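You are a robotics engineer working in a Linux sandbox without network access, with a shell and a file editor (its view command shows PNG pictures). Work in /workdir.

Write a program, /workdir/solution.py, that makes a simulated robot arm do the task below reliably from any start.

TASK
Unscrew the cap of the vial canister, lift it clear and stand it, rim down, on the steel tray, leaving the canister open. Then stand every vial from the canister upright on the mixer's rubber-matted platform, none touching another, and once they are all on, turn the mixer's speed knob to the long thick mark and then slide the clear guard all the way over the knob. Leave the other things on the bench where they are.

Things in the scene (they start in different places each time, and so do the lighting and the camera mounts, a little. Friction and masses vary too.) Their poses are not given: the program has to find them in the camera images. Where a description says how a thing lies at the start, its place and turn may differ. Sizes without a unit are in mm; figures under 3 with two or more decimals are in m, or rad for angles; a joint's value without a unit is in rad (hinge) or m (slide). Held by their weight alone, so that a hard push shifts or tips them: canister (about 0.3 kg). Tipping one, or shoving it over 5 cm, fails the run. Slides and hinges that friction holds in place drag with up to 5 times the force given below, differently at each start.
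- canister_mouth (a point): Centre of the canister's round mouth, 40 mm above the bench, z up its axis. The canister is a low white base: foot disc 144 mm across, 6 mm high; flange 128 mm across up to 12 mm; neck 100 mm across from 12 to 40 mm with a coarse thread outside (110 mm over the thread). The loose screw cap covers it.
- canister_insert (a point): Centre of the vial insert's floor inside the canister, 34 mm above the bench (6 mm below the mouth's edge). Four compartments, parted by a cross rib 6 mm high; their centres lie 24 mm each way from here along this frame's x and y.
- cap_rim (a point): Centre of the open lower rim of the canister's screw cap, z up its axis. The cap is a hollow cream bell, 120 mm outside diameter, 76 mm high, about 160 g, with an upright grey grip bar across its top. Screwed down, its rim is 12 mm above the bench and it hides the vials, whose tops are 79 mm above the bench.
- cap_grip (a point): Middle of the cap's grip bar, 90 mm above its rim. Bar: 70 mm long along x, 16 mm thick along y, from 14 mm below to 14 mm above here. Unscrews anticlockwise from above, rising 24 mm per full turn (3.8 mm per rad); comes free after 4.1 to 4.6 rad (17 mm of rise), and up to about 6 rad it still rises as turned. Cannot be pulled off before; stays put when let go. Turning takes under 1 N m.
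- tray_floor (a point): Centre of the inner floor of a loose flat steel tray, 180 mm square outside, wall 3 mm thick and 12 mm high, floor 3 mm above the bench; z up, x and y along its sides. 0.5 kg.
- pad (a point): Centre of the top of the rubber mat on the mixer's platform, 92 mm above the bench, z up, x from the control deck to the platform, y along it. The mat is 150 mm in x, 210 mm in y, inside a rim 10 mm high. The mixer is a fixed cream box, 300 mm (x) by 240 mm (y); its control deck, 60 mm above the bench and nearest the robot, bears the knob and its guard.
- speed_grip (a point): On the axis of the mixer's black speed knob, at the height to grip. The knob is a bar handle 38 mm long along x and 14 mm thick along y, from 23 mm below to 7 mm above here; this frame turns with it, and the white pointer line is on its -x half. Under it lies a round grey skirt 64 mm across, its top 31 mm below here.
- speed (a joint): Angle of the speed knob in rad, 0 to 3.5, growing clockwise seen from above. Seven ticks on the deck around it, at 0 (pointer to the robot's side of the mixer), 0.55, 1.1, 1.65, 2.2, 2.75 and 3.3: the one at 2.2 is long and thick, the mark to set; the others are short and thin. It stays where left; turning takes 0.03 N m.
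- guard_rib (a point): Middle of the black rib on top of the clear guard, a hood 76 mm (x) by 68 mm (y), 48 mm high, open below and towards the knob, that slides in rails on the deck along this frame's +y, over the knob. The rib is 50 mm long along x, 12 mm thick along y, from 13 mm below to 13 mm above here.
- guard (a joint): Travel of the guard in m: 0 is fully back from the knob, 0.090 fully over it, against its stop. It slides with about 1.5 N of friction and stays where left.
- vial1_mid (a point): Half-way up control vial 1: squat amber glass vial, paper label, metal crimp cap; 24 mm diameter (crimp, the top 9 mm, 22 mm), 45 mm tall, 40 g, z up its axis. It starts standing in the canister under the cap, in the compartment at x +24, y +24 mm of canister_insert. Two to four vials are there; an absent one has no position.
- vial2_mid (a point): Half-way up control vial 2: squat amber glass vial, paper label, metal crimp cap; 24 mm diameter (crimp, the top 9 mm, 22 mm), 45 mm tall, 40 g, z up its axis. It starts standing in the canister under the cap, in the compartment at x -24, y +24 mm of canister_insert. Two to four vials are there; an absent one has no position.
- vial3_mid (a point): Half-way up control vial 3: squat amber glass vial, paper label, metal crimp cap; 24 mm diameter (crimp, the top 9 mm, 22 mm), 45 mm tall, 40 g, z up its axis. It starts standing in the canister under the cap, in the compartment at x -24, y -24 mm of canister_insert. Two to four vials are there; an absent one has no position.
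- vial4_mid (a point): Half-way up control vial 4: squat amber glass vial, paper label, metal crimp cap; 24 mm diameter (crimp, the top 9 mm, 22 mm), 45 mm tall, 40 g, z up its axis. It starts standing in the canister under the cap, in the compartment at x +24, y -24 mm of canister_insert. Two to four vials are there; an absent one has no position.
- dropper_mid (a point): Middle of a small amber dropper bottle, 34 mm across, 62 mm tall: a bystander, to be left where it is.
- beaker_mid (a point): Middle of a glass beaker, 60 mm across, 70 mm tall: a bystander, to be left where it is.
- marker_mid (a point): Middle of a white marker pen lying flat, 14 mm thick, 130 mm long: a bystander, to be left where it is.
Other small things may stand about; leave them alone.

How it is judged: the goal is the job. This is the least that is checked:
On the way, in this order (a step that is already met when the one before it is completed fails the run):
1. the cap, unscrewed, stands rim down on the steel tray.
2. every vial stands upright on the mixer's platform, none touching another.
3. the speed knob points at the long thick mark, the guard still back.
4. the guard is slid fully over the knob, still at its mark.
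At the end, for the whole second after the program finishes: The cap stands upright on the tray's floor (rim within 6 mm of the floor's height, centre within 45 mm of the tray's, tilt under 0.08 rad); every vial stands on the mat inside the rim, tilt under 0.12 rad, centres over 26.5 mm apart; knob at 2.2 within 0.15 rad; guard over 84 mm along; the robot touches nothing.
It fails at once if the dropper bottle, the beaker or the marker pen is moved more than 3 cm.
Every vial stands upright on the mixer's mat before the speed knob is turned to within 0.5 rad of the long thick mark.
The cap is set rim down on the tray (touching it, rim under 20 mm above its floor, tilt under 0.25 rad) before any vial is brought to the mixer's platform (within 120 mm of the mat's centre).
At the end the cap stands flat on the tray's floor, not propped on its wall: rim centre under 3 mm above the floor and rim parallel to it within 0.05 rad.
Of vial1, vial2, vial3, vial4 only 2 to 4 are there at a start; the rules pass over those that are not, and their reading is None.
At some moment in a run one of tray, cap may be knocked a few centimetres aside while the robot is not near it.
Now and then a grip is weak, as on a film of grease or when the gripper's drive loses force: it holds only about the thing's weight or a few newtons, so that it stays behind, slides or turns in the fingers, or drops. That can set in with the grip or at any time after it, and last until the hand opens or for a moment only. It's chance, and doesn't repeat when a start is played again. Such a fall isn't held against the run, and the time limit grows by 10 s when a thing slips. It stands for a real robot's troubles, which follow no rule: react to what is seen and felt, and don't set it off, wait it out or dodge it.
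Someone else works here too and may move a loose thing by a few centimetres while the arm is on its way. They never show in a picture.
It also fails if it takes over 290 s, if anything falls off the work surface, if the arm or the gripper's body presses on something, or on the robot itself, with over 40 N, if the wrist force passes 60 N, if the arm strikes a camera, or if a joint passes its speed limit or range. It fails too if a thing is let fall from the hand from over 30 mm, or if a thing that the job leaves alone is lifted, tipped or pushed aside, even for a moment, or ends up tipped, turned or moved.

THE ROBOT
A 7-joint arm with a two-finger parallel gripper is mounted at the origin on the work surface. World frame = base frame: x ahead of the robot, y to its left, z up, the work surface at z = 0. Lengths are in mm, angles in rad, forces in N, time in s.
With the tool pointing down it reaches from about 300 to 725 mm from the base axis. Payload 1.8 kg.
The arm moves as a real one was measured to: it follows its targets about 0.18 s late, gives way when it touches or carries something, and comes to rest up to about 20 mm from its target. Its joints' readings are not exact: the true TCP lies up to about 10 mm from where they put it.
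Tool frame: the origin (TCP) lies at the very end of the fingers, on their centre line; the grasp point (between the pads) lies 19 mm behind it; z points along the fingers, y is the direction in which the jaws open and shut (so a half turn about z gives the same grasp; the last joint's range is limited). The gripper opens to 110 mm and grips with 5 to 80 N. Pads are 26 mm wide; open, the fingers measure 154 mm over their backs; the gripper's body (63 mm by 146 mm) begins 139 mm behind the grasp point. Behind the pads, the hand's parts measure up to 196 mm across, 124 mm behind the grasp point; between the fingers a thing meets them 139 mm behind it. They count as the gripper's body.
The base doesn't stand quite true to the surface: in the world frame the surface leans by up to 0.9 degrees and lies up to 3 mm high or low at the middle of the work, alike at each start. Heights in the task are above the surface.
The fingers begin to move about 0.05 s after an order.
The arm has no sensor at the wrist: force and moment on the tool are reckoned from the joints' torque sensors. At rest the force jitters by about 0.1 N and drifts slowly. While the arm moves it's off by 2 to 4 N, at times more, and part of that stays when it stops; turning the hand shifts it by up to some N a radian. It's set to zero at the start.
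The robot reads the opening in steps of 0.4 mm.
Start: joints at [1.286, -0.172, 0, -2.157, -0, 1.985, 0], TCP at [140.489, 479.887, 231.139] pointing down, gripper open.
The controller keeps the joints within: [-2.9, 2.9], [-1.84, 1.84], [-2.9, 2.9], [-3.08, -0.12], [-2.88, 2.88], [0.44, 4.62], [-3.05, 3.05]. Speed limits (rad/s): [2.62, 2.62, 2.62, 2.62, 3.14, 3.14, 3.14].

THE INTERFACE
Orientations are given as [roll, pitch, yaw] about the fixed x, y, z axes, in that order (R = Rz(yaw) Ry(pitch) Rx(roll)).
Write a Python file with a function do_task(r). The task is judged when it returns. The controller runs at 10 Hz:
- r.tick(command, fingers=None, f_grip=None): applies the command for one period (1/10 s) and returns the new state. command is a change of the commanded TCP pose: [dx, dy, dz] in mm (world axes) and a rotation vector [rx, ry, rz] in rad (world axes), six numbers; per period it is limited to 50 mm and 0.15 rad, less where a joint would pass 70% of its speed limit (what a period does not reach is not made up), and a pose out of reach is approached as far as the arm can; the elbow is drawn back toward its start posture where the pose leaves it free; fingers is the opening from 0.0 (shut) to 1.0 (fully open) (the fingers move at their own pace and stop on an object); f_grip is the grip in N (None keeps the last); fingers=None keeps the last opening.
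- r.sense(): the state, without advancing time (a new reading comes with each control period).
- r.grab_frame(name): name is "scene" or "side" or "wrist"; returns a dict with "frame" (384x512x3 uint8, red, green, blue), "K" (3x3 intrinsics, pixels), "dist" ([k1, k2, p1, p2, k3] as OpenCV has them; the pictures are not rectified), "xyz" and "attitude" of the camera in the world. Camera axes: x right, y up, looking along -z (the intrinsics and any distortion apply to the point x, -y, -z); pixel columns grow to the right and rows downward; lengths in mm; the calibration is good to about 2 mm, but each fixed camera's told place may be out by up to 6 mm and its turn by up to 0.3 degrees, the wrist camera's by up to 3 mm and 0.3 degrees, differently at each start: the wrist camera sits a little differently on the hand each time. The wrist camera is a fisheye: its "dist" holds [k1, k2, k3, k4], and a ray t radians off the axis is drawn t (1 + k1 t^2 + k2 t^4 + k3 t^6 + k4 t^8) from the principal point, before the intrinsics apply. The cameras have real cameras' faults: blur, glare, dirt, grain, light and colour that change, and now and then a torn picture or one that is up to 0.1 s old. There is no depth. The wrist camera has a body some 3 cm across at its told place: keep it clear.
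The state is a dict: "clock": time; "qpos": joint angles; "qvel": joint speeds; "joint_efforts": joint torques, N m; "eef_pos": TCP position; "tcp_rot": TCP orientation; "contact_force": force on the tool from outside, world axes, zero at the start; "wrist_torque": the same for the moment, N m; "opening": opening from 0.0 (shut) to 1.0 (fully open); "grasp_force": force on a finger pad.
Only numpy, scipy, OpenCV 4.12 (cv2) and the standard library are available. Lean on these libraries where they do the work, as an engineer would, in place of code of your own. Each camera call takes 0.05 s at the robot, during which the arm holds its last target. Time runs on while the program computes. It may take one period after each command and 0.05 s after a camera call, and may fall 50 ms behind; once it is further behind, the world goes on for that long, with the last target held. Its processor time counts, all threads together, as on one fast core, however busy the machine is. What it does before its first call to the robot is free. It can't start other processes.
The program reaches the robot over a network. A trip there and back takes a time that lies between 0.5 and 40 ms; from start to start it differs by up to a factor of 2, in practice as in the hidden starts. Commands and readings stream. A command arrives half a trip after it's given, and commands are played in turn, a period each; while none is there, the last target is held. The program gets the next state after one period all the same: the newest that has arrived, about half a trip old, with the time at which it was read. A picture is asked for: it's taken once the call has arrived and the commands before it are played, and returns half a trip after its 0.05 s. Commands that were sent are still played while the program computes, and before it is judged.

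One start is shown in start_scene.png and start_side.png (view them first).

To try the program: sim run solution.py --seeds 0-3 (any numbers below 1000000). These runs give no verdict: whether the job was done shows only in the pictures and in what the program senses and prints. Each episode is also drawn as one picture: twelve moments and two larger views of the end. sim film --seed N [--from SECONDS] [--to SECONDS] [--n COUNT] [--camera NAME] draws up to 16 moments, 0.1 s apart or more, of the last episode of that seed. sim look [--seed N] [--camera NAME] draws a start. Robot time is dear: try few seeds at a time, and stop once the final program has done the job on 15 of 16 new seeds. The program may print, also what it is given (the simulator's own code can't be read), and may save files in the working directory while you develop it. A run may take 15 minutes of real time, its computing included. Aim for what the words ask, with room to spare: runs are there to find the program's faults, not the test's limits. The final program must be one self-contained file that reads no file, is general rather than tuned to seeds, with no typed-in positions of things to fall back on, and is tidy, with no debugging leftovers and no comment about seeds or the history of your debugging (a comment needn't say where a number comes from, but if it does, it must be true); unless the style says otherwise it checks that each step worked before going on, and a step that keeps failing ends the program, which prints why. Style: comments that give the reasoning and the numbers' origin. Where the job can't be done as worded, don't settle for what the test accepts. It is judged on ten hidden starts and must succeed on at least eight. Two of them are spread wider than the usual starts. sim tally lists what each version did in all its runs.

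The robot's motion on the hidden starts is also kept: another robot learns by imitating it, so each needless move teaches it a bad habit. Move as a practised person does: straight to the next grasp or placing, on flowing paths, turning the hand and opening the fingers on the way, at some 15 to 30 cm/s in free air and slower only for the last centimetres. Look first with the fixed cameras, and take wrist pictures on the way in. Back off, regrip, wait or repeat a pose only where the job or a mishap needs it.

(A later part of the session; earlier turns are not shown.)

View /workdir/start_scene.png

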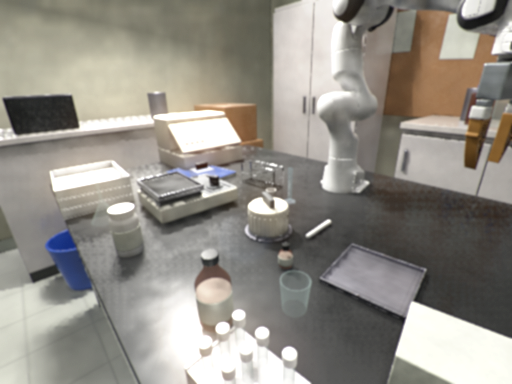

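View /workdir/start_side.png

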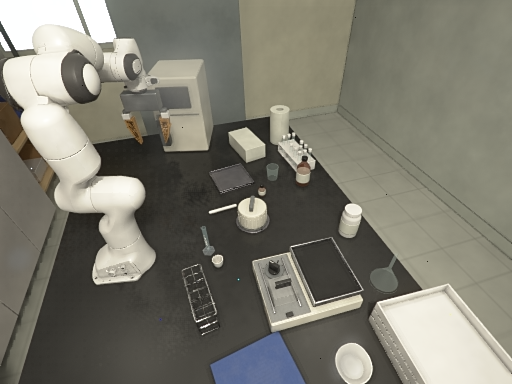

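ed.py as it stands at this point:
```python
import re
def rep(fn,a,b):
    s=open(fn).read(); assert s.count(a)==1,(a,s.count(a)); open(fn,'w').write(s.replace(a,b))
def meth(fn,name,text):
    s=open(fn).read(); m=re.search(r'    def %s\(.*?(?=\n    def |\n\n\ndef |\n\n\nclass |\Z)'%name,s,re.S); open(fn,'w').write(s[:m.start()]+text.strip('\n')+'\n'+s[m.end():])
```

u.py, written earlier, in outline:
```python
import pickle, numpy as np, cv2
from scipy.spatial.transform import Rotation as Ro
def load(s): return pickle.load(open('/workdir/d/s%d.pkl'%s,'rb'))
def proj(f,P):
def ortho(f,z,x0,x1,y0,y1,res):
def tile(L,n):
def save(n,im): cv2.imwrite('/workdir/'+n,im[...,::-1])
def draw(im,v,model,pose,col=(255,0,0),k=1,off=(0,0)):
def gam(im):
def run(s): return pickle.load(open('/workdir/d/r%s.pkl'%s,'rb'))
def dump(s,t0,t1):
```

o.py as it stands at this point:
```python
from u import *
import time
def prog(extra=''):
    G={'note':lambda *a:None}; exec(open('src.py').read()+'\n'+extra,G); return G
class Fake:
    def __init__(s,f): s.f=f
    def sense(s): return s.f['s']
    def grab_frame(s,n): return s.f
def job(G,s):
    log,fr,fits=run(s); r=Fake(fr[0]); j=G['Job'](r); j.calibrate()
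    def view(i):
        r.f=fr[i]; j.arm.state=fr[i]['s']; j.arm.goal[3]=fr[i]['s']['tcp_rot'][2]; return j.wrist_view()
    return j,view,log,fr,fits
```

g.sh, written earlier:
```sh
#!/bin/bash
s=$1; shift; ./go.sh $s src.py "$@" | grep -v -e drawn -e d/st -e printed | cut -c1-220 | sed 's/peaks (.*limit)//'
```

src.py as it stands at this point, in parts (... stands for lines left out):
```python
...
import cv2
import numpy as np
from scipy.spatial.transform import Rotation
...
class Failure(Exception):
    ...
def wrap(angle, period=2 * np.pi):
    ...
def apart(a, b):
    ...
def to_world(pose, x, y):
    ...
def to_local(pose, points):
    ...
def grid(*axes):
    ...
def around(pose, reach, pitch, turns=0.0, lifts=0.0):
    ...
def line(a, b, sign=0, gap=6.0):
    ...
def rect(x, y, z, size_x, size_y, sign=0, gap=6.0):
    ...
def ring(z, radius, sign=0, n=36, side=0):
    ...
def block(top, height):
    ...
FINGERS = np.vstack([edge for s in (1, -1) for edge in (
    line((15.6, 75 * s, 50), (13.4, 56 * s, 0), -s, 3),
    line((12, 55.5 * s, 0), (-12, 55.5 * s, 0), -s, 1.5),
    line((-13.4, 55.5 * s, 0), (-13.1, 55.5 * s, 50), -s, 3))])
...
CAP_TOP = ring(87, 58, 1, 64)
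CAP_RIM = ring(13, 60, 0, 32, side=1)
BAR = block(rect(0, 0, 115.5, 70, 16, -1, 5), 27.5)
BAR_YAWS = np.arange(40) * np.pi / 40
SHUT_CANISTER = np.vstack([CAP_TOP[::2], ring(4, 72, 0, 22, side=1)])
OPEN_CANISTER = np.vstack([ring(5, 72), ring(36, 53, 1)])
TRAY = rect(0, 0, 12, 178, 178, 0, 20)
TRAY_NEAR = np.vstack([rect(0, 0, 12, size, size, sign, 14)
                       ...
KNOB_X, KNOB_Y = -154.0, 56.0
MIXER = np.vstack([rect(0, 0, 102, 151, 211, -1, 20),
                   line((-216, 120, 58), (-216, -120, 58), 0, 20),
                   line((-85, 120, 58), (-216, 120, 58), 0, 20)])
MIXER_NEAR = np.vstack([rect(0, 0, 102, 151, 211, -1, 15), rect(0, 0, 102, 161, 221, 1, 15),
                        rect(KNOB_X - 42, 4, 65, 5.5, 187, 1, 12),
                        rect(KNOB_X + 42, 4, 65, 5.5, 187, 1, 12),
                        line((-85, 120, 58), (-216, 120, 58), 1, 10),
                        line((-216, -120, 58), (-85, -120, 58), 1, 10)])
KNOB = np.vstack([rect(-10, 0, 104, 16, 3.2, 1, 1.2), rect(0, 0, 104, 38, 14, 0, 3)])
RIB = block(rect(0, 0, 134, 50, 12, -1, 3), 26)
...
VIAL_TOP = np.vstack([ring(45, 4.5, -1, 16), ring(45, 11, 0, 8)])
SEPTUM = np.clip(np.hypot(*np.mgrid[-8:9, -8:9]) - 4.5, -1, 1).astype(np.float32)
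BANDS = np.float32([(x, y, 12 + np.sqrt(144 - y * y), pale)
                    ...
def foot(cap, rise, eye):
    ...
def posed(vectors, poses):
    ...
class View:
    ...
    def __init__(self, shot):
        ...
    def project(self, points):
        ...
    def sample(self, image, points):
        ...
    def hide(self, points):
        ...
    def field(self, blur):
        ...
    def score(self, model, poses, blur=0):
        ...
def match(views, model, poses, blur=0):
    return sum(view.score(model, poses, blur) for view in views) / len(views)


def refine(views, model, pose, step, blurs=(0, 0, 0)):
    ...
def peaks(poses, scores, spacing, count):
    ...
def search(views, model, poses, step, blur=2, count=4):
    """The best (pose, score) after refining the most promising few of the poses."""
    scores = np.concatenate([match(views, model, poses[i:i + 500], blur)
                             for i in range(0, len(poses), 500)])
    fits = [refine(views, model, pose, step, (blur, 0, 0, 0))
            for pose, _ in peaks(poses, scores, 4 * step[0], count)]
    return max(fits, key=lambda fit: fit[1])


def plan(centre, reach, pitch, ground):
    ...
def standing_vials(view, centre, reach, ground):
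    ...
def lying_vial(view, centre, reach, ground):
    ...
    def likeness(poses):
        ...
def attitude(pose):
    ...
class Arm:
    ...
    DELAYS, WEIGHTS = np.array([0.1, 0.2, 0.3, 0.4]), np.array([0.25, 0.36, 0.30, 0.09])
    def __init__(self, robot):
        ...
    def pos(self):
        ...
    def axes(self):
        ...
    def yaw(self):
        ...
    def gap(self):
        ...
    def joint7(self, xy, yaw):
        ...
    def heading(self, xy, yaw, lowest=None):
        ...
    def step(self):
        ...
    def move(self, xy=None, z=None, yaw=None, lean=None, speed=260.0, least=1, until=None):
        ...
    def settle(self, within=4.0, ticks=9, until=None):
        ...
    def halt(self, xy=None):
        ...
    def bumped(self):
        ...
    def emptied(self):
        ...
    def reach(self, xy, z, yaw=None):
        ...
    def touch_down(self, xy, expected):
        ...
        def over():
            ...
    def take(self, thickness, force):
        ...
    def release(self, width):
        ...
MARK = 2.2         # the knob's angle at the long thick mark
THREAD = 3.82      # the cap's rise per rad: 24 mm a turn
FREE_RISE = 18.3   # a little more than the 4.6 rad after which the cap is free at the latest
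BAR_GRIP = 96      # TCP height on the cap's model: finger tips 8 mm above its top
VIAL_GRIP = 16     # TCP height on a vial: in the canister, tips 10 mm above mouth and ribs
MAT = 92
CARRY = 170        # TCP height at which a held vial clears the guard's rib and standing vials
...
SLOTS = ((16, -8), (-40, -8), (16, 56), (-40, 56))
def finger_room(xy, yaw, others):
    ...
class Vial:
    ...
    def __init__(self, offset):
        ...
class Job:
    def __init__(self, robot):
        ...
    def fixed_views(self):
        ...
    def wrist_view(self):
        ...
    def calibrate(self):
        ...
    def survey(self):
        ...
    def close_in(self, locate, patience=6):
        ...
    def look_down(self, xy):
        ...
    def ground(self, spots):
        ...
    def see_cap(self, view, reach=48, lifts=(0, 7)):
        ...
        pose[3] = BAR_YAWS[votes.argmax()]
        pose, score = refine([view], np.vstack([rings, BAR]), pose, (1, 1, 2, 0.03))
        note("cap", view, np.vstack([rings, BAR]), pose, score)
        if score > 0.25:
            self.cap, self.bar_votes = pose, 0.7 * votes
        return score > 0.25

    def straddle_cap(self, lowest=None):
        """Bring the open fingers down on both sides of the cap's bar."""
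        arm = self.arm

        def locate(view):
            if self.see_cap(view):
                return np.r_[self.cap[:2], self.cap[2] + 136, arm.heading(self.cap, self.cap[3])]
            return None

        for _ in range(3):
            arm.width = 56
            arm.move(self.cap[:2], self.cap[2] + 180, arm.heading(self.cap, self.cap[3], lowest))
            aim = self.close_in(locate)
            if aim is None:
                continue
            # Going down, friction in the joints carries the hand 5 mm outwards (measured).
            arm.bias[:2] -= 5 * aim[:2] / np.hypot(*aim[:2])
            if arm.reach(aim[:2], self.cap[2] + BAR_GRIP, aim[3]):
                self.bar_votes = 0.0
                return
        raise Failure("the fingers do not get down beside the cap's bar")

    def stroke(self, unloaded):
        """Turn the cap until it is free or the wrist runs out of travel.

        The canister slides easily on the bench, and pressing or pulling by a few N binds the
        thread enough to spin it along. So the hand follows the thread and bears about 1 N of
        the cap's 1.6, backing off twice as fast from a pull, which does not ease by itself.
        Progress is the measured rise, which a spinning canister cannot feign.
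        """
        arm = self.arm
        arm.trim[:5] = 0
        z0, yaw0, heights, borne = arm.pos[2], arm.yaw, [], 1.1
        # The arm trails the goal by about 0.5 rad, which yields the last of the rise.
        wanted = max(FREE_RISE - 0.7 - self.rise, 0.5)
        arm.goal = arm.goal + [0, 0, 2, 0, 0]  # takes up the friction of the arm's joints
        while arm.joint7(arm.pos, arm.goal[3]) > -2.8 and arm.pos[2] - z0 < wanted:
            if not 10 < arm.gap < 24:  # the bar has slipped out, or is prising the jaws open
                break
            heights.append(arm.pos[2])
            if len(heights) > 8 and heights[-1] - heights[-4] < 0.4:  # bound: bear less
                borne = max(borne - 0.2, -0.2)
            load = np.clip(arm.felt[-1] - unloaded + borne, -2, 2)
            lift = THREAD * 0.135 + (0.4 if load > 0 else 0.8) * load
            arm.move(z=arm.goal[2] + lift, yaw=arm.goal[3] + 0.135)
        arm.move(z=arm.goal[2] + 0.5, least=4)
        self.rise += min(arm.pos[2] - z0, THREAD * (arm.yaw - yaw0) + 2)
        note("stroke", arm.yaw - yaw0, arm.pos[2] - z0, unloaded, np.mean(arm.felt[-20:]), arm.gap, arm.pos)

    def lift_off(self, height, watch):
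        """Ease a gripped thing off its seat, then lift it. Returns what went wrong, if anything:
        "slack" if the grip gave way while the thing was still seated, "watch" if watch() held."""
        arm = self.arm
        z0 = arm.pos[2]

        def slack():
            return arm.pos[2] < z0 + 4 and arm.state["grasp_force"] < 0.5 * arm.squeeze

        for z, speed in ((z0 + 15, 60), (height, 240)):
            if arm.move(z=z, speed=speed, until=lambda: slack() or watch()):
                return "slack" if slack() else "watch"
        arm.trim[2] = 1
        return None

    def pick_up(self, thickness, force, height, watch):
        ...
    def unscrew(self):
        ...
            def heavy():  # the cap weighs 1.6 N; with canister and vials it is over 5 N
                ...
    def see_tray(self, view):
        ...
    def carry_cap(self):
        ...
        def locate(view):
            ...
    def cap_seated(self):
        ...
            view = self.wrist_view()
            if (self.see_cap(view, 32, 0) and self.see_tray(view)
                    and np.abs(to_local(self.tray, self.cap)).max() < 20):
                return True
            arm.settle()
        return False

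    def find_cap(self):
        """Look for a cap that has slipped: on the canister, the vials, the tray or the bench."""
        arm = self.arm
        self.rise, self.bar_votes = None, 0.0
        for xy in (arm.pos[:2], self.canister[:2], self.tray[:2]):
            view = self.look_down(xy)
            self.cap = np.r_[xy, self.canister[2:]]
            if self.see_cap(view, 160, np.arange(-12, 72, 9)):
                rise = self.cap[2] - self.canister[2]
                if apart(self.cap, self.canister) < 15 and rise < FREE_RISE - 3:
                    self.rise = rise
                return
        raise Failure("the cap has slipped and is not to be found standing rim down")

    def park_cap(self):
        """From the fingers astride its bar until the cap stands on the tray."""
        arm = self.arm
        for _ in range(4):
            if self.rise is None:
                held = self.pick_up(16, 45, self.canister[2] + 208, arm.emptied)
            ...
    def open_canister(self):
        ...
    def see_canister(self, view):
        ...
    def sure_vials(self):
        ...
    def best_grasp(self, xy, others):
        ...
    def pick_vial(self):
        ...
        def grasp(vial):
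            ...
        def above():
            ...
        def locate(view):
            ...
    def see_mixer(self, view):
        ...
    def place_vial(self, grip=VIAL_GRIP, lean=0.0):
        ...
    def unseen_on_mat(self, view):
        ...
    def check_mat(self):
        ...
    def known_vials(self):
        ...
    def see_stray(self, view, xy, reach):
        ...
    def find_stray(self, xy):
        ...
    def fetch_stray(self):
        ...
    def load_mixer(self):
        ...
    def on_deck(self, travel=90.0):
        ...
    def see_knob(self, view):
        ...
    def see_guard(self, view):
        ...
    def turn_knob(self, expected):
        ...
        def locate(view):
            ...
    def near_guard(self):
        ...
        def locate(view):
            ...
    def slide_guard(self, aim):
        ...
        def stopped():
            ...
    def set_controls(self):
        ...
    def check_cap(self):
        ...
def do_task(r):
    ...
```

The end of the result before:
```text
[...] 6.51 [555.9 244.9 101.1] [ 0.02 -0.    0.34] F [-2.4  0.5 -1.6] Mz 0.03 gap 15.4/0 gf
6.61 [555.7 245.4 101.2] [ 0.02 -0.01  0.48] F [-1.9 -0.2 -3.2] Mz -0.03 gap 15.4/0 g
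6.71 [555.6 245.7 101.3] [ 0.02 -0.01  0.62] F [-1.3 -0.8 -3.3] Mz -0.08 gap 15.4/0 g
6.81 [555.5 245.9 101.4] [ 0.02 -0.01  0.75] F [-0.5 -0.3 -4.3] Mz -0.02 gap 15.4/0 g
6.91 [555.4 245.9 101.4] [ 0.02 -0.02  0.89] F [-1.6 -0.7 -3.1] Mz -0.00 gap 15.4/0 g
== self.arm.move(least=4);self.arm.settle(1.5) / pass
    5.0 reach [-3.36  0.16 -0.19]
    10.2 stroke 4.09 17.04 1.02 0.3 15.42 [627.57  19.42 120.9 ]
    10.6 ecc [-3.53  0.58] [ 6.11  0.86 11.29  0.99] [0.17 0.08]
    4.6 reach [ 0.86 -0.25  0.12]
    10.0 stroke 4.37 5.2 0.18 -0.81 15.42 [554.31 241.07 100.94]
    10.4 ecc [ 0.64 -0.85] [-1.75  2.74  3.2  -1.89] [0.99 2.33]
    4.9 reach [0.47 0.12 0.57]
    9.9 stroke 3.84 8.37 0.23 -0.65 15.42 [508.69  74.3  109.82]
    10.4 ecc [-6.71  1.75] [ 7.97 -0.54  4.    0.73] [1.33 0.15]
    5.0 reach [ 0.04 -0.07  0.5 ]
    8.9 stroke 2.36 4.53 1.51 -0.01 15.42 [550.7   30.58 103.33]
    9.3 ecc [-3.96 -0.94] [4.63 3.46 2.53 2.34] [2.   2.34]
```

```bash
cd /workdir; cp src.py src_a.py; python - <<'E'
from ed import *
f='src.py'
rep(f,"""            if len(heights) > 8 and heights[-1] - heights[-4] < 0.4:  # bound: bear less
                borne = max(borne - 0.2, -0.2)
""","""            arm.width = 0.0
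            if len(heights) > 8 and heights[-1] - heights[-3] < 0.5:
                arm.width, heights = 19.0, heights[-4:]
                note("ease")
""")
E
mk(){ cat > hook3.py <<E
_st=Job.stroke
def _s(self,u):
    $2
    p=self.arm.pos;_st(self,u); a=self.arm; a.halt(); a.release(100); self.cap=np.r_[a.pos[:2],self.canister[2]+self.rise,a.yaw]; self.see_cap(self.wrist_view(),12,0)
    note('ecc',np.array(to_local(np.r_[a.pos,a.yaw],self.cap)),self.cap-self.canister,p[:2]-self.canister[:2]); raise Failure('x')
Job.stroke=_s
E
./g.sh 17,32,36,28 hook3.py | grep -e stroke -e ecc -e Trace -e Error -e ease; }
mk pass pass; python -c "
from u import *
dump(32,5.5,9)" | cut -c1-95
```

```text
    6.7 ease
    7.4 ease
    8.8 stroke 4.12 12.93 0.92 0.27 15.42 [631.16  23.71 117.23]
    9.2 ecc [-3.83  0.79] [7.81 4.59 9.56 0.9 ] [0.51 1.13]
    6.3 ease
    7.5 ease
    8.0 ease
    8.7 stroke 4.36 10.75 0.56 -0.61 16.12 [556.95 247.95 107.04]
    9.1 ecc [-2.46 -1.35] [ 3.77  9.9   7.38 -1.94] [1.18 0.21]
    8.7 stroke 3.84 13.73 -0.12 -0.89 15.42 [508.94  74.97 117.  ]
    9.2 ecc [-6.72  1.95] [8.83 0.27 6.23 0.72] [ 0.97 -0.05]
    7.1 ease
    7.6 stroke 2.32 6.77 0.61 -0.15 18.92 [553.43  34.04 106.22]
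    8.0 ecc [-2.71 -0.34] [5.67 5.06 3.77 2.22] [1.32 0.34]
5.58 [555.2 242.1  96.5] [ 0.    0.02 -0.88] F [-0.8 -0.4 -1.2] Mz -0.14 gap 15.4/0 gf 6.0
5.67 [555.3 242.4  97.1] [ 0.    0.02 -0.75] F [-0.6  0.3 -1.1] Mz -0.05 gap 15.4/0 gf 6.0
5.78 [555.4 242.5  97.6] [ 0.01  0.02 -0.62] F [-2.2 -0.4 -1.3] Mz -0.23 gap 15.4/0 gf 6.0
5.88 [555.6 242.6  98.2] [ 0.01  0.01 -0.49] F [-1.3 -0.6 -2.2] Mz -0.13 gap 15.4/0 gf 6.0
5.97 [555.7 242.9  98.8] [ 0.01  0.01 -0.35] F [-1.1  0.7 -1.6] Mz -0.01 gap 15.4/0 gf 6.0
6.08 [555.7 243.4  99.3] [ 0.02  0.01 -0.22] F [-0.9 -0.4 -0.7] Mz -0.10 gap 15.4/0 gf 6.0
6.17 [555.6 244.   99.6] [ 0.02  0.01 -0.08] F [-1.5 -0.2 -0.4] Mz -0.15 gap 15.4/0 gf 6.0
6.28 [555.3 244.8  99.7] [0.02 0.01 0.05] F [-0.8  0.2 -0.7] Mz -0.06 gap 15.4/0 gf 6.0
6.38 [555.  245.5  99.8] [0.02 0.   0.19] F [-1.   1.3 -0.7] Mz 0.10 gap 16.5/19 gf 0.1
6.47 [554.7 246.5 100.1] [0.03 0.   0.32] F [-1.9 -0.4 -0.2] Mz -0.22 gap 17.2/0 gf 5.7
6.58 [554.8 246.6 100.6] [ 0.03 -0.    0.46] F [-1.7 -0.3 -1.1] Mz -0.08 gap 16.1/0 gf 5.8
6.67 [554.9 246.7 101. ] [ 0.03 -0.01  0.59] F [-1.7 -2.   0.2] Mz -0.29 gap 16.1/0 gf 5.9
6.78 [555.1 246.9 101.5] [ 0.03 -0.01  0.73] F [-1.4  0.4 -1.3] Mz 0.06 gap 16.1/0 gf 5.7
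6.88 [555.1 247.2 101.8] [ 0.02 -0.02  0.86] F [-1.1  0.5 -0.6] Mz 0.04 gap 16.1/0 gf 5.8
6.97 [555.1 247.4 102.2] [ 0.02 -0.02  1.  ] F [-2.9  0.  -0.9] Mz 0.12 gap 16.1/0 gf 5.8
7.08 [555.2 247.6 102.6] [ 0.02 -0.02  1.13] F [-0.4 -0.4  0.1] Mz -0.10 gap 16.1/0 gf 5.8
7.17 [555.4 247.6 103.1] [ 0.01 -0.03  1.27] F [-1.7 -1.7 -1.5] Mz -0.04 gap 15.8/0 gf 5.9
7.28 [555.6 247.6 103.6] [ 0.01 -0.03  1.41] F [-1.4 -1.4  0.2] Mz -0.05 gap 16.1/0 gf 5.8
7.38 [555.7 247.5 103.8] [ 0.01 -0.03  1.54] F [-0.6  0.1 -0.6] Mz 0.01 gap 15.8/0 gf 5.8
7.47 [555.8 247.5 103.9] [ 0.   -0.03  1.68] F [-1.3 -0.2 -0.7] Mz 0.10 gap 15.8/0 gf 5.8
7.58 [555.9 247.5 104.1] [-0.   -0.03  1.81] F [-0.6 -0.8 -2.8] Mz 0.04 gap 16.8/19 gf 1.0
7.67 [555.8 247.9 104.3] [-0.01 -0.03  1.95] F [ 1.  -1.1 -0.9] Mz -0.31 gap 17.2/0 gf 7.1
7.78 [555.9 248.1 104.7] [-0.01 -0.03  2.08] F [ 0.9  0.1 -0.3] Mz -0.14 gap 16.1/0 gf 5.8
7.88 [556.  248.1 104.9] [-0.02 -0.03  2.22] F [-0.4 -0.3 -0.5] Mz -0.02 gap 15.8/0 gf 6.0
7.97 [556.1 248.1 105.1] [-0.02 -0.03  2.35] F [ 1.  -0.4  0.1] Mz -0.18 gap 15.4/0 gf 6.0
8.07 [556.1 248.1 105.3] [-0.02 -0.02  2.49] F [ 0.3 -0.7 -0.4] Mz 0.01 gap 16.5/19 gf 0.8
8.18 [556.2 248.  105.4] [-0.03 -0.02  2.63] F [ 1.   0.  -0.1] Mz -0.29 gap 17.2/0 gf 6.8
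8.28 [556.4 248.  105.8] [-0.03 -0.01  2.76] F [ 0.6  0.5 -0.5] Mz -0.15 gap 16.1/0 gf 5.8
8.38 [556.5 248.  106.1] [-0.03 -0.01  2.9 ] F [0.6 0.3 0.1] Mz -0.19 gap 16.1/0 gf 5.9
8.47 [556.6 248.1 106.5] [-0.03 -0.    3.02] F [ 1.   0.9 -0.3] Mz -0.21 gap 16.1/0 gf 5.8
8.57 [556.8 248.  106.7] [-0.03 -0.    3.12] F [ 1.4  1.5 -0.6] Mz -0.32 gap 16.1/0 gf 5.8
8.68 [556.9 247.9 107. ] [-0.03  0.   -3.08] F [ 1.1  0.5 -0.7] Mz -0.16 gap 16.1/0 gf 5.8
8.78 [557.  248.  107.2] [-0.03  0.   -3.04] F [ 1.6  0.8 -0.4] Mz -0.12 gap 17.5/100 gf 0.5
8.88 [557.1 247.8 107.2] [-0.03  0.01 -3.02] F [0.8 0.3 0. ] Mz -0.06 gap 48.0/100 gf 0.0
8.97 [557.  247.4 107. ] [-0.03  0.01 -3.01] F [ 0.3  0.8 -0. ] Mz -0.09 gap 87.3/100 gf 0.0
```

```bash
cd /workdir; for t in "(0.3, 0.3, 0, 0.3, 0.3)" "(0, 0, 0, 1, 1)"; do sed -i "/^        arm.trim\[:5\] = /s/= .*/= $t/" src.py; echo $t; ./g.sh 17,32,36,28 hook3.py | grep -e stroke -e ecc -e Trace -e Error -e ease; done; grep -n "trim\[:5\]" src.py
```

```text
(0.3, 0.3, 0, 0.3, 0.3)
    6.9 ease
    9.0 stroke 4.12 12.41 0.71 -0.05 15.42 [628.85  18.43 116.08]
    9.4 ecc [-6.02 -2.71] [7.13 1.86 5.66 0.97] [0.66 1.16]
    6.7 ease
    7.7 ease
    8.7 stroke 4.36 12.5 0.43 -0.54 16.12 [559.26 243.07 109.11]
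    9.0 ecc [-5.58 -2.04] [ 6.94  4.69  8.   -1.93] [0.96 0.52]
    7.0 ease
    8.5 stroke 3.85 13.07 -0.2 -1.17 15.42 [507.71  74.66 115.86]
    9.0 ecc [-8.4   3.85] [ 6.43 -2.43  8.44  0.82] [0.96 0.01]
    7.0 ease
    7.5 stroke 2.37 6.84 0.92 0.06 18.92 [553.15  31.83 105.98]
    7.9 ecc [-3.4 -2.5] [5.33 4.08 4.34 2.23] [0.87 0.46]
(0, 0, 0, 1, 1)
    8.9 stroke 4.25 15.27 0.73 -0.01 15.42 [627.62  22.91 119.22]
    9.3 ecc [-3.93 -0.35] [6.04 5.64 9.27 1.14] [0.53 1.13]
    6.4 ease
    8.6 stroke 4.36 13.19 0.33 -0.8 15.77 [555.46 246.54 108.69]
    9.0 ecc [-3.35 -1.33] [ 3.02  8.91 11.07 -1.93] [1.11 0.24]
    8.6 stroke 3.85 13.24 -0.13 -1.06 15.42 [507.39  78.08 115.73]
    9.1 ecc [-5.2   3.75] [6.07 2.87 7.24 0.74] [0.96 0.  ]
    7.7 stroke 2.32 7.81 0.72 0.23 15.42 [553.86  32.19 107.15]
    8.0 ecc [-2.25  1.16] [6.05 4.05 4.81 2.42] [1.29 0.64]
653:        arm.trim[:5] = (0, 0, 0, 1, 1)
1096:            arm.trim[:5] = 0
```

```bash
cd /workdir; python - <<'E'
from ed import *
f='src.py'
meth(f,'stroke','''
    def stroke(self, unloaded):
        """Turn the cap until it is free or the wrist runs out of travel.

        The canister slides easily on the bench, and a push or pull of a few N binds the thread
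        enough to spin it along. So the hand gives way sideways, follows the thread and bears
        about 1 N of the cap's 1.6, backing off twice as fast from a pull, which does not ease
        by itself. Progress is the measured rise, which a spinning canister cannot feign.
        """
        arm = self.arm
        arm.trim[:3] = 0
        z0, yaw0, heights = arm.pos[2], arm.yaw, []
        # The arm trails the goal by about 0.5 rad, which yields the last of the rise.
        wanted = max(FREE_RISE - 0.7 - self.rise, 0.5)
        arm.goal = arm.goal + [0, 0, 2, 0, 0]  # takes up the friction of the arm's joints
        while arm.joint7(arm.pos, arm.goal[3]) > -2.8 and arm.pos[2] - z0 < wanted:
            if not 10 < arm.gap < 24:  # the bar has slipped out, or is prising the jaws open
                break
            heights.append(arm.pos[2])
            if len(heights) > 8 and heights[-1] - heights[-3] < 0.5:
                # Bound all the same: a period's loose grip lets the cap right itself.
                arm.width, heights = 19.0, heights[-4:]
                note("ease")
            load = np.clip(arm.felt[-1] - unloaded + 1.1, -2, 2)
            lift = THREAD * 0.135 + (0.4 if load > 0 else 0.8) * load
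            arm.move(z=arm.goal[2] + lift, yaw=arm.goal[3] + 0.135)
            arm.width = 0.0
        arm.move(z=arm.goal[2] + 0.5, least=4)
        self.rise += min(arm.pos[2] - z0, THREAD * (arm.yaw - yaw0) + 2)
        note("stroke", arm.yaw - yaw0, arm.pos[2] - z0, unloaded, np.mean(arm.felt[-20:]), arm.gap, arm.pos)
''')
rep(f,"""        arm.trim[2] = 1
        return None""","""        arm.trim[:] = 1
        return None""")
rep(f,"""    def straddle_cap(""",'''    def see_loose_cap(self, view, reach=30, lifts=(-8, 0, 8)):
        """A fallen cap may stand askew, so its top and its bar are fitted separately. Both
        must show: any round thing looks like its top from some distance."""
        spots = around(self.cap, reach, 6, lifts=lifts)
        fits = []
        for pose, _ in peaks(spots, match([view], CAP_TOP[::2], spots, 2), 10, 6):
            pose, top = refine([view], CAP_TOP, pose, (3, 3, 4, 0), (2, 1, 0))
            pose, bar = search([view], BAR, around(pose, 9, 3, BAR_YAWS[::2]),
                               (1.5, 1.5, 0, 0.06), count=1)
            fits.append((pose, min(top, bar)))
        pose, score = max(fits, key=lambda fit: fit[1])
        note("cap", view, np.vstack([CAP_TOP, BAR]), pose, score)
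        if score > 0.3:
            self.cap = pose
        return score > 0.3

    def straddle_cap(''')
rep(f,"            if self.see_cap(view):\n","            if self.see_loose_cap(view) if self.rise is None else self.see_cap(view):\n")
rep(f,'''    return sum(view.score(model, poses, blur) for view in views) / len(views)
''','''    """The mean score over the views, in batches that stay within the processor's cache."""
    return np.concatenate([sum(view.score(model, poses[i:i + 500], blur) for view in views)
                           for i in range(0, len(poses), 500)]) / len(views)
''')
rep(f,'''    scores = np.concatenate([match(views, model, poses[i:i + 500], blur)
                             for i in range(0, len(poses), 500)])
''','''    scores = match(views, model, poses, blur)
''')
meth(f,'find_cap','''
    def find_cap(self):
        """Look for a cap that has slipped: on the canister, the vials, the tray or the bench."""
        self.rise, self.bar_votes = None, 0.0
        ends = self.canister[:2], self.tray[:2]
        for xy in (self.arm.pos[:2], *ends, np.mean(ends, 0)):
            view = self.look_down(xy * (1 - 60 / np.hypot(*xy)))  # the camera is further out
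            self.cap = np.r_[xy, self.canister[2:]]
            if self.see_loose_cap(view, 162, np.arange(-12, 72, 9)):
                rise = self.cap[2] - self.canister[2]
                if apart(self.cap, self.canister) < 15 and rise < FREE_RISE - 3:
                    self.rise = rise
                return
        raise Failure("the cap has slipped and is not to be found standing rim down")
''')
E
cat > t9.py <<'E'
from o import *
G=prog();L=[]
for s,t in ((32,24.8),(33,16.7),(34,16.9),(35,17.7),(36,17.1),(37,14.4)):
    G['note']=lambda *a:None
    j,view,log,fr,fits=job(G,s)
    for n,k,x,m,p,sc in [f for f in fits if f[0]=='cap' and fr[f[1]]['s']['clock']>t][:4]:
        def nt(n,v,m,p,sc):
            im=gam(v.rgb);draw(im,v,m,p);cv2.putText(im,'%d %s %.2f'%(s,p.round(0),sc),(3,18),0,.6,(255,0,255),2);L.append(im[:290])
        G['note']=nt;j.cap=np.r_[fr[k]['s']['eef_pos'][:2],4,0];j.see_loose_cap(view(k),162,np.arange(-12,72,9))
save('a.png',tile(L,4))
E
python t9.py
```

View /workdir/a.png

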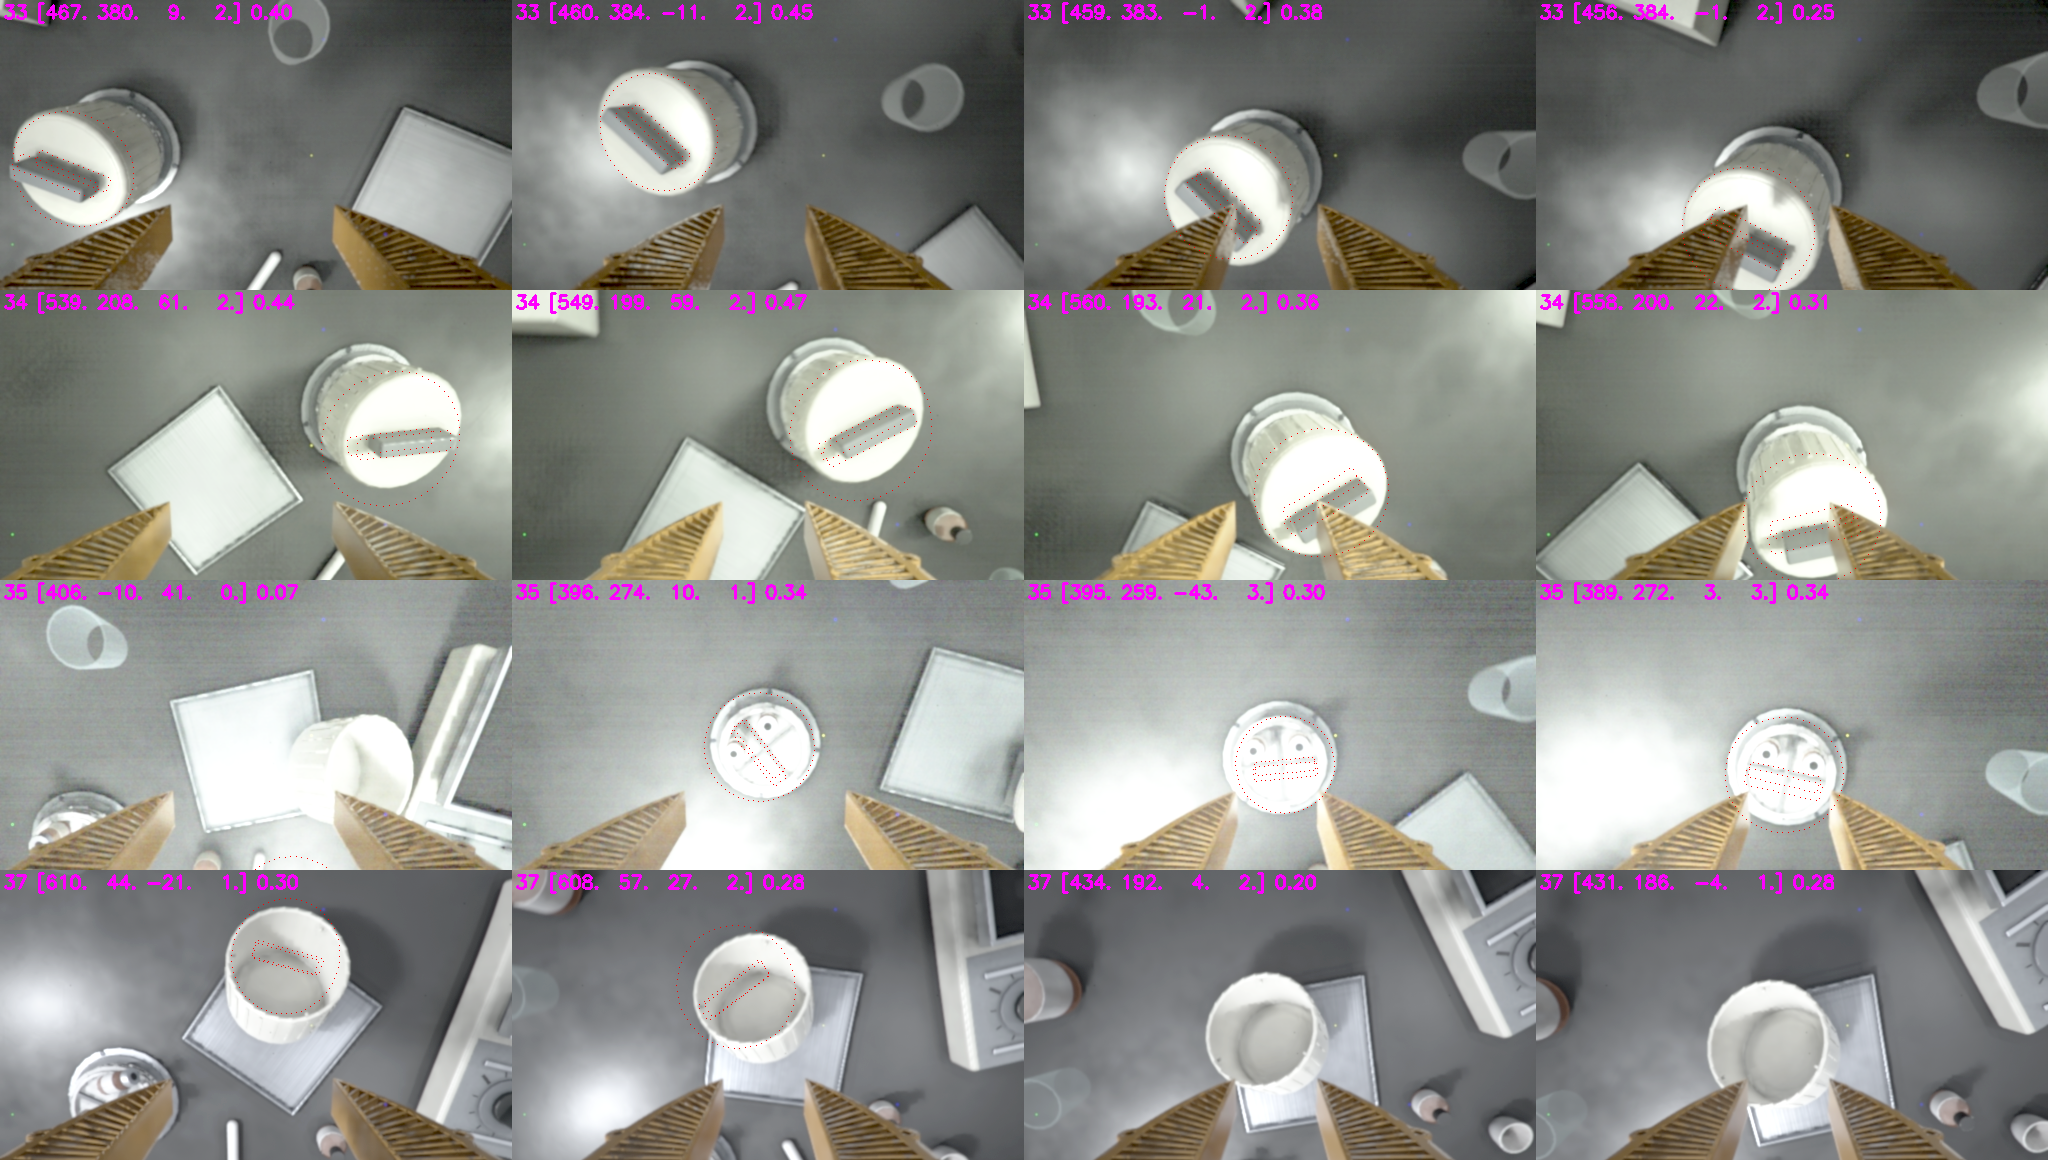

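```bash
cd /workdir; python - <<'E'
from ed import *
f='src.py'
meth(f,'see_loose_cap','''
    def see_loose_cap(self, view, reach=30, least=0.27):
        """A fallen cap may stand askew, so its top and its bar are fitted separately. Both
        must show, since other round things look like its top."""
        spots = around(self.cap, reach, 6)
        # Askew on the canister it stands some 22 mm above where it is when screwed down.
        perched = np.hypot(*to_local(self.canister, spots)) < 80
        spots[:, 2] = self.canister[2] + np.where(perched, 22, -8)
        fits = []
        for pose, _ in peaks(spots, match([view], CAP_TOP[::2], spots, 2), 10, 4):
            pose, top = refine([view], CAP_TOP, pose, (3, 3, 0, 0), (2, 1))
            pose, bar = search([view], BAR, around(pose, 9, 3, BAR_YAWS[::2]),
                               (1.5, 1.5, 0, 0.06), count=1)
            fits.append((pose, min(1.5 * top, bar)))
        pose, score = max(fits, key=lambda fit: fit[1])
        note("cap", view, np.vstack([CAP_TOP, BAR]), pose, score)
        if score > least:
            self.cap = pose
        return score > least
''')
rep(f,"""            if arm.reach(aim[:2], self.cap[2] + BAR_GRIP, aim[3]):
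""","""            if self.rise is None:  # its height is a guess, so feel for its top
                arm.move(yaw=aim[3])
                arm.touch_down(aim[:2], self.cap[2] + 88)
                arm.move(z=arm.goal[2] + 5, least=3)
                if arm.pos[2] < self.cap[2] + 108:
                    return
            elif arm.reach(aim[:2], self.cap[2] + BAR_GRIP, aim[3]):
""")
meth(f,'find_cap','''
    def find_cap(self):
        """Look for a cap that has slipped: on the canister, the tray or the bench."""
        self.rise = None
        ends = self.canister[:2], self.tray[:2]
        for xy in (self.arm.pos[:2], *ends, np.mean(ends, 0)):
            view = self.look_down(xy * (1 - 60 / np.hypot(*xy)))  # the camera is further out
            if any(score > 1.45 for _, score in standing_vials(
                    view, self.canister, 42, lambda spots: self.canister[2] + 34)):
                view.hide(ring(40, 50)[:, :3] + self.canister[:3])  # its ribs resemble the bar
            self.cap = np.r_[xy, self.canister[2:]]
            if self.see_loose_cap(view, 210, 0.35):
                return
        raise Failure("the cap has slipped and is not to be found standing rim down")
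''')
E
./g.sh 32-34,36 hook2.py
```

```text
seed 32: ran (23.74 s, 0.43 s of it while the program computed)
  : {'wrist_N': 3.48, 'joint_speed': 0.43}
    0.0 survey [545.5 243.    3.5   0. ] 0.76 [457.5   21.5    8.5    0.21] 0.68 [ 625.   -293.      0.      0.07] 1.0
    4.5 reach [ 0.87 -0.25  0.13]
    6.7 ease
    8.6 stroke 4.36 14.53 0.19 -0.93 15.77 [555.75 246.21 111.14]
    14.1 stroke 1.64 4.85 0.01 -0.73 15.42 [555.82 254.18 118.23]
    DROP 15.2833 [554.03 240.06 195.18] [555.82 254.18 118.23]
    15.9 CAP MISHAP True 2.1 [500.24 102.4  213.97]
    Stopped: the cap has slipped and is not to be found standing rim down
seed 33: ran (70.34 s, 0.53 s of it while the program computed)
  : {'wrist_N': 10.25, 'joint_speed': 0.44}; upsets: ['tray was moved 18 mm at 23.5 s', 'tray knocked at 60.8 s']
    0.0 survey [470.5 373.   -4.    0. ] 0.79 [570.5  -17.5    4.5    0.06] 0.76 [ 631.5  -289.      0.      0.03] 0.8
    4.6 reach [0.95 0.79 0.35]
    8.8 ease
    9.5 stroke 5.45 17.54 -0.07 -1.46 16.12 [483.16 384.05 114.61]
    14.2 stroke 0.56 2.5 -0.4 -0.38 15.42 [480.35 386.68 118.56]
    DROP 15.4667 [490.53 357.11 207.27] [480.35 386.68 118.56]
    16.1 CAP MISHAP True 1.75 [531.13 200.19 209.79]
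    21.1 touch [-0.1   0.4  -1.95] 56.07
    26.5 touch [-1.55  1.21 -2.47] 14.02
    29.8 vials [1.61 1.79 1.67]
    30.7 reach [ 1.16 -0.69  3.38]
    35.8 touch [-4.    5.85  0.09] 21.37
    40.4 vials [3.53 3.75]
    41.4 reach [ 2.36  2.02 -0.76]
    41.8 SLACK
    47.5 touch [ 2.23  1.07 -1.04] 20.67
    51.8 vials [5.2]
    52.6 reach [2.05 1.44 2.87]
    57.4 touch [ 2.05  1.32 -1.47] 20.32
    60.8 reach [-0.49  0.94 -0.29]
    62.9 turned True 0.72 2.2 12.26
    64.6 angles [None, 2.21]
    65.4 reach [-1.55 -0.53  1.84]
    68.8 guard [np.float64(94.47466856247996)] 92.0
    68.8 cap check [  3.86 -16.03] 0.46 0.36
    Done: cap on the tray, 3 vials on the mat, knob set, guard shut.
seed 34: ran (50.2 s, 0.49 s of it while the program computed)
  : {'wrist_N': 8.6, 'joint_speed': 0.49}
    0.0 survey [569.5 219.    0.    0. ] 0.8 [369.5  314.     6.5    1.26] 0.78 [ 611.5  -266.      0.     -0.06] 0.95
    4.8 reach [ 0.34  0.06 -0.01]
    8.5 ease
    9.2 stroke 4.78 18.71 -0.62 -1.45 15.42 [576.44 224.99 117.87]
    DROP 10.1333 [578.65 223.08 136.14] [576.44 224.99 117.87]
    10.7 CAP MISHAP True 1.75 [512.64 265.02 214.72]
    16.9 touch [ 0.85 -0.12 -5.01] 56.07
    21.3 touch [ 0.    1.8  -7.79] 13.67
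    23.7 vials [1.95 2.04]
    24.6 reach [0.43 0.08 2.84]
    29.1 touch [-3.77  2.92 -0.08] 21.37
    32.6 vials [4.03 0.06]
    33.6 reach [ 2.13  0.13 -0.73]
    38.0 touch [-0.16 -0.96  0.12] 21.37
    40.9 reach [-3.33  1.39  0.33]
    43.1 turned True 0.44 2.19 12.26
    44.8 angles [None, 2.16]
    45.5 reach [-2.12 -2.21  2.07]
    48.6 guard [np.float64(94.32034976174293)] 91.5
    48.6 cap check [-14.7    0.39] 0.49 0.74
    Done: cap on the tray, 2 vials on the mat, knob set, guard shut.
seed 36: ran (71.45 s, 0.65 s of it while the program computed)
  : {'wrist_N': 10.48, 'joint_speed': 0.59}; upsets: ['tray knocked at 59.2 s']
    0.0 survey [495.5  84.5  -1.    0. ] 0.77 [341.5 391.5   1.    1.1] 0.85 [ 633.5  -292.      0.     -0.15] 1.02
    4.9 reach [0.43 0.07 0.63]
    7.2 ease
    7.7 ease
    8.6 stroke 3.84 11.86 -0.05 -1.0 15.77 [507.54  77.68 114.73]
    14.4 stroke 1.92 8.16 -0.46 -0.77 15.42 [516.31  73.8  125.72]
    DROP 15.275 [519.41  72.95 141.39] [516.31  73.8  125.72]
    15.9 CAP MISHAP True 2.45 [490.73 148.91 219.01]
    21.4 touch [-1.08 -3.02 -3.99] 56.07
    26.1 touch [-0.58 -0.08  1.86] 12.97
    29.7 vials [1.76 1.75 1.84 1.75]
    30.6 reach [-0.89 -0.67  3.04]
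    34.8 touch [0.74 2.14 0.91] 20.32
    38.1 vials [3.73 3.67 3.64]
    39.1 reach [-0.43  1.42 -0.65]
    43.1 touch [ 3.47 -1.49  1.84] 20.32
    46.4 vials [5.55 5.58]
    47.4 reach [-1.09  0.03 -1.01]
    51.1 touch [4.47 0.25 2.31] 20.32
    54.1 vials [7.43]
    55.1 reach [-1.77  0.08 -0.98]
    58.7 touch [ 3.48 -0.64 -0.25] 20.32
    62.0 reach [-1.21  0.2  -0.15]
    63.8 turned True 0.88 2.2 12.26
    65.5 angles [None, 2.24]
    66.4 reach [-1.44 -1.84  1.89]
    69.9 guard [np.float64(94.80924285989734)] 92.0
    69.9 cap check [2.08 9.92] 0.59 0.78
    Done: cap on the tray, 4 vials on the mat, knob set, guard shut.
4 run
```

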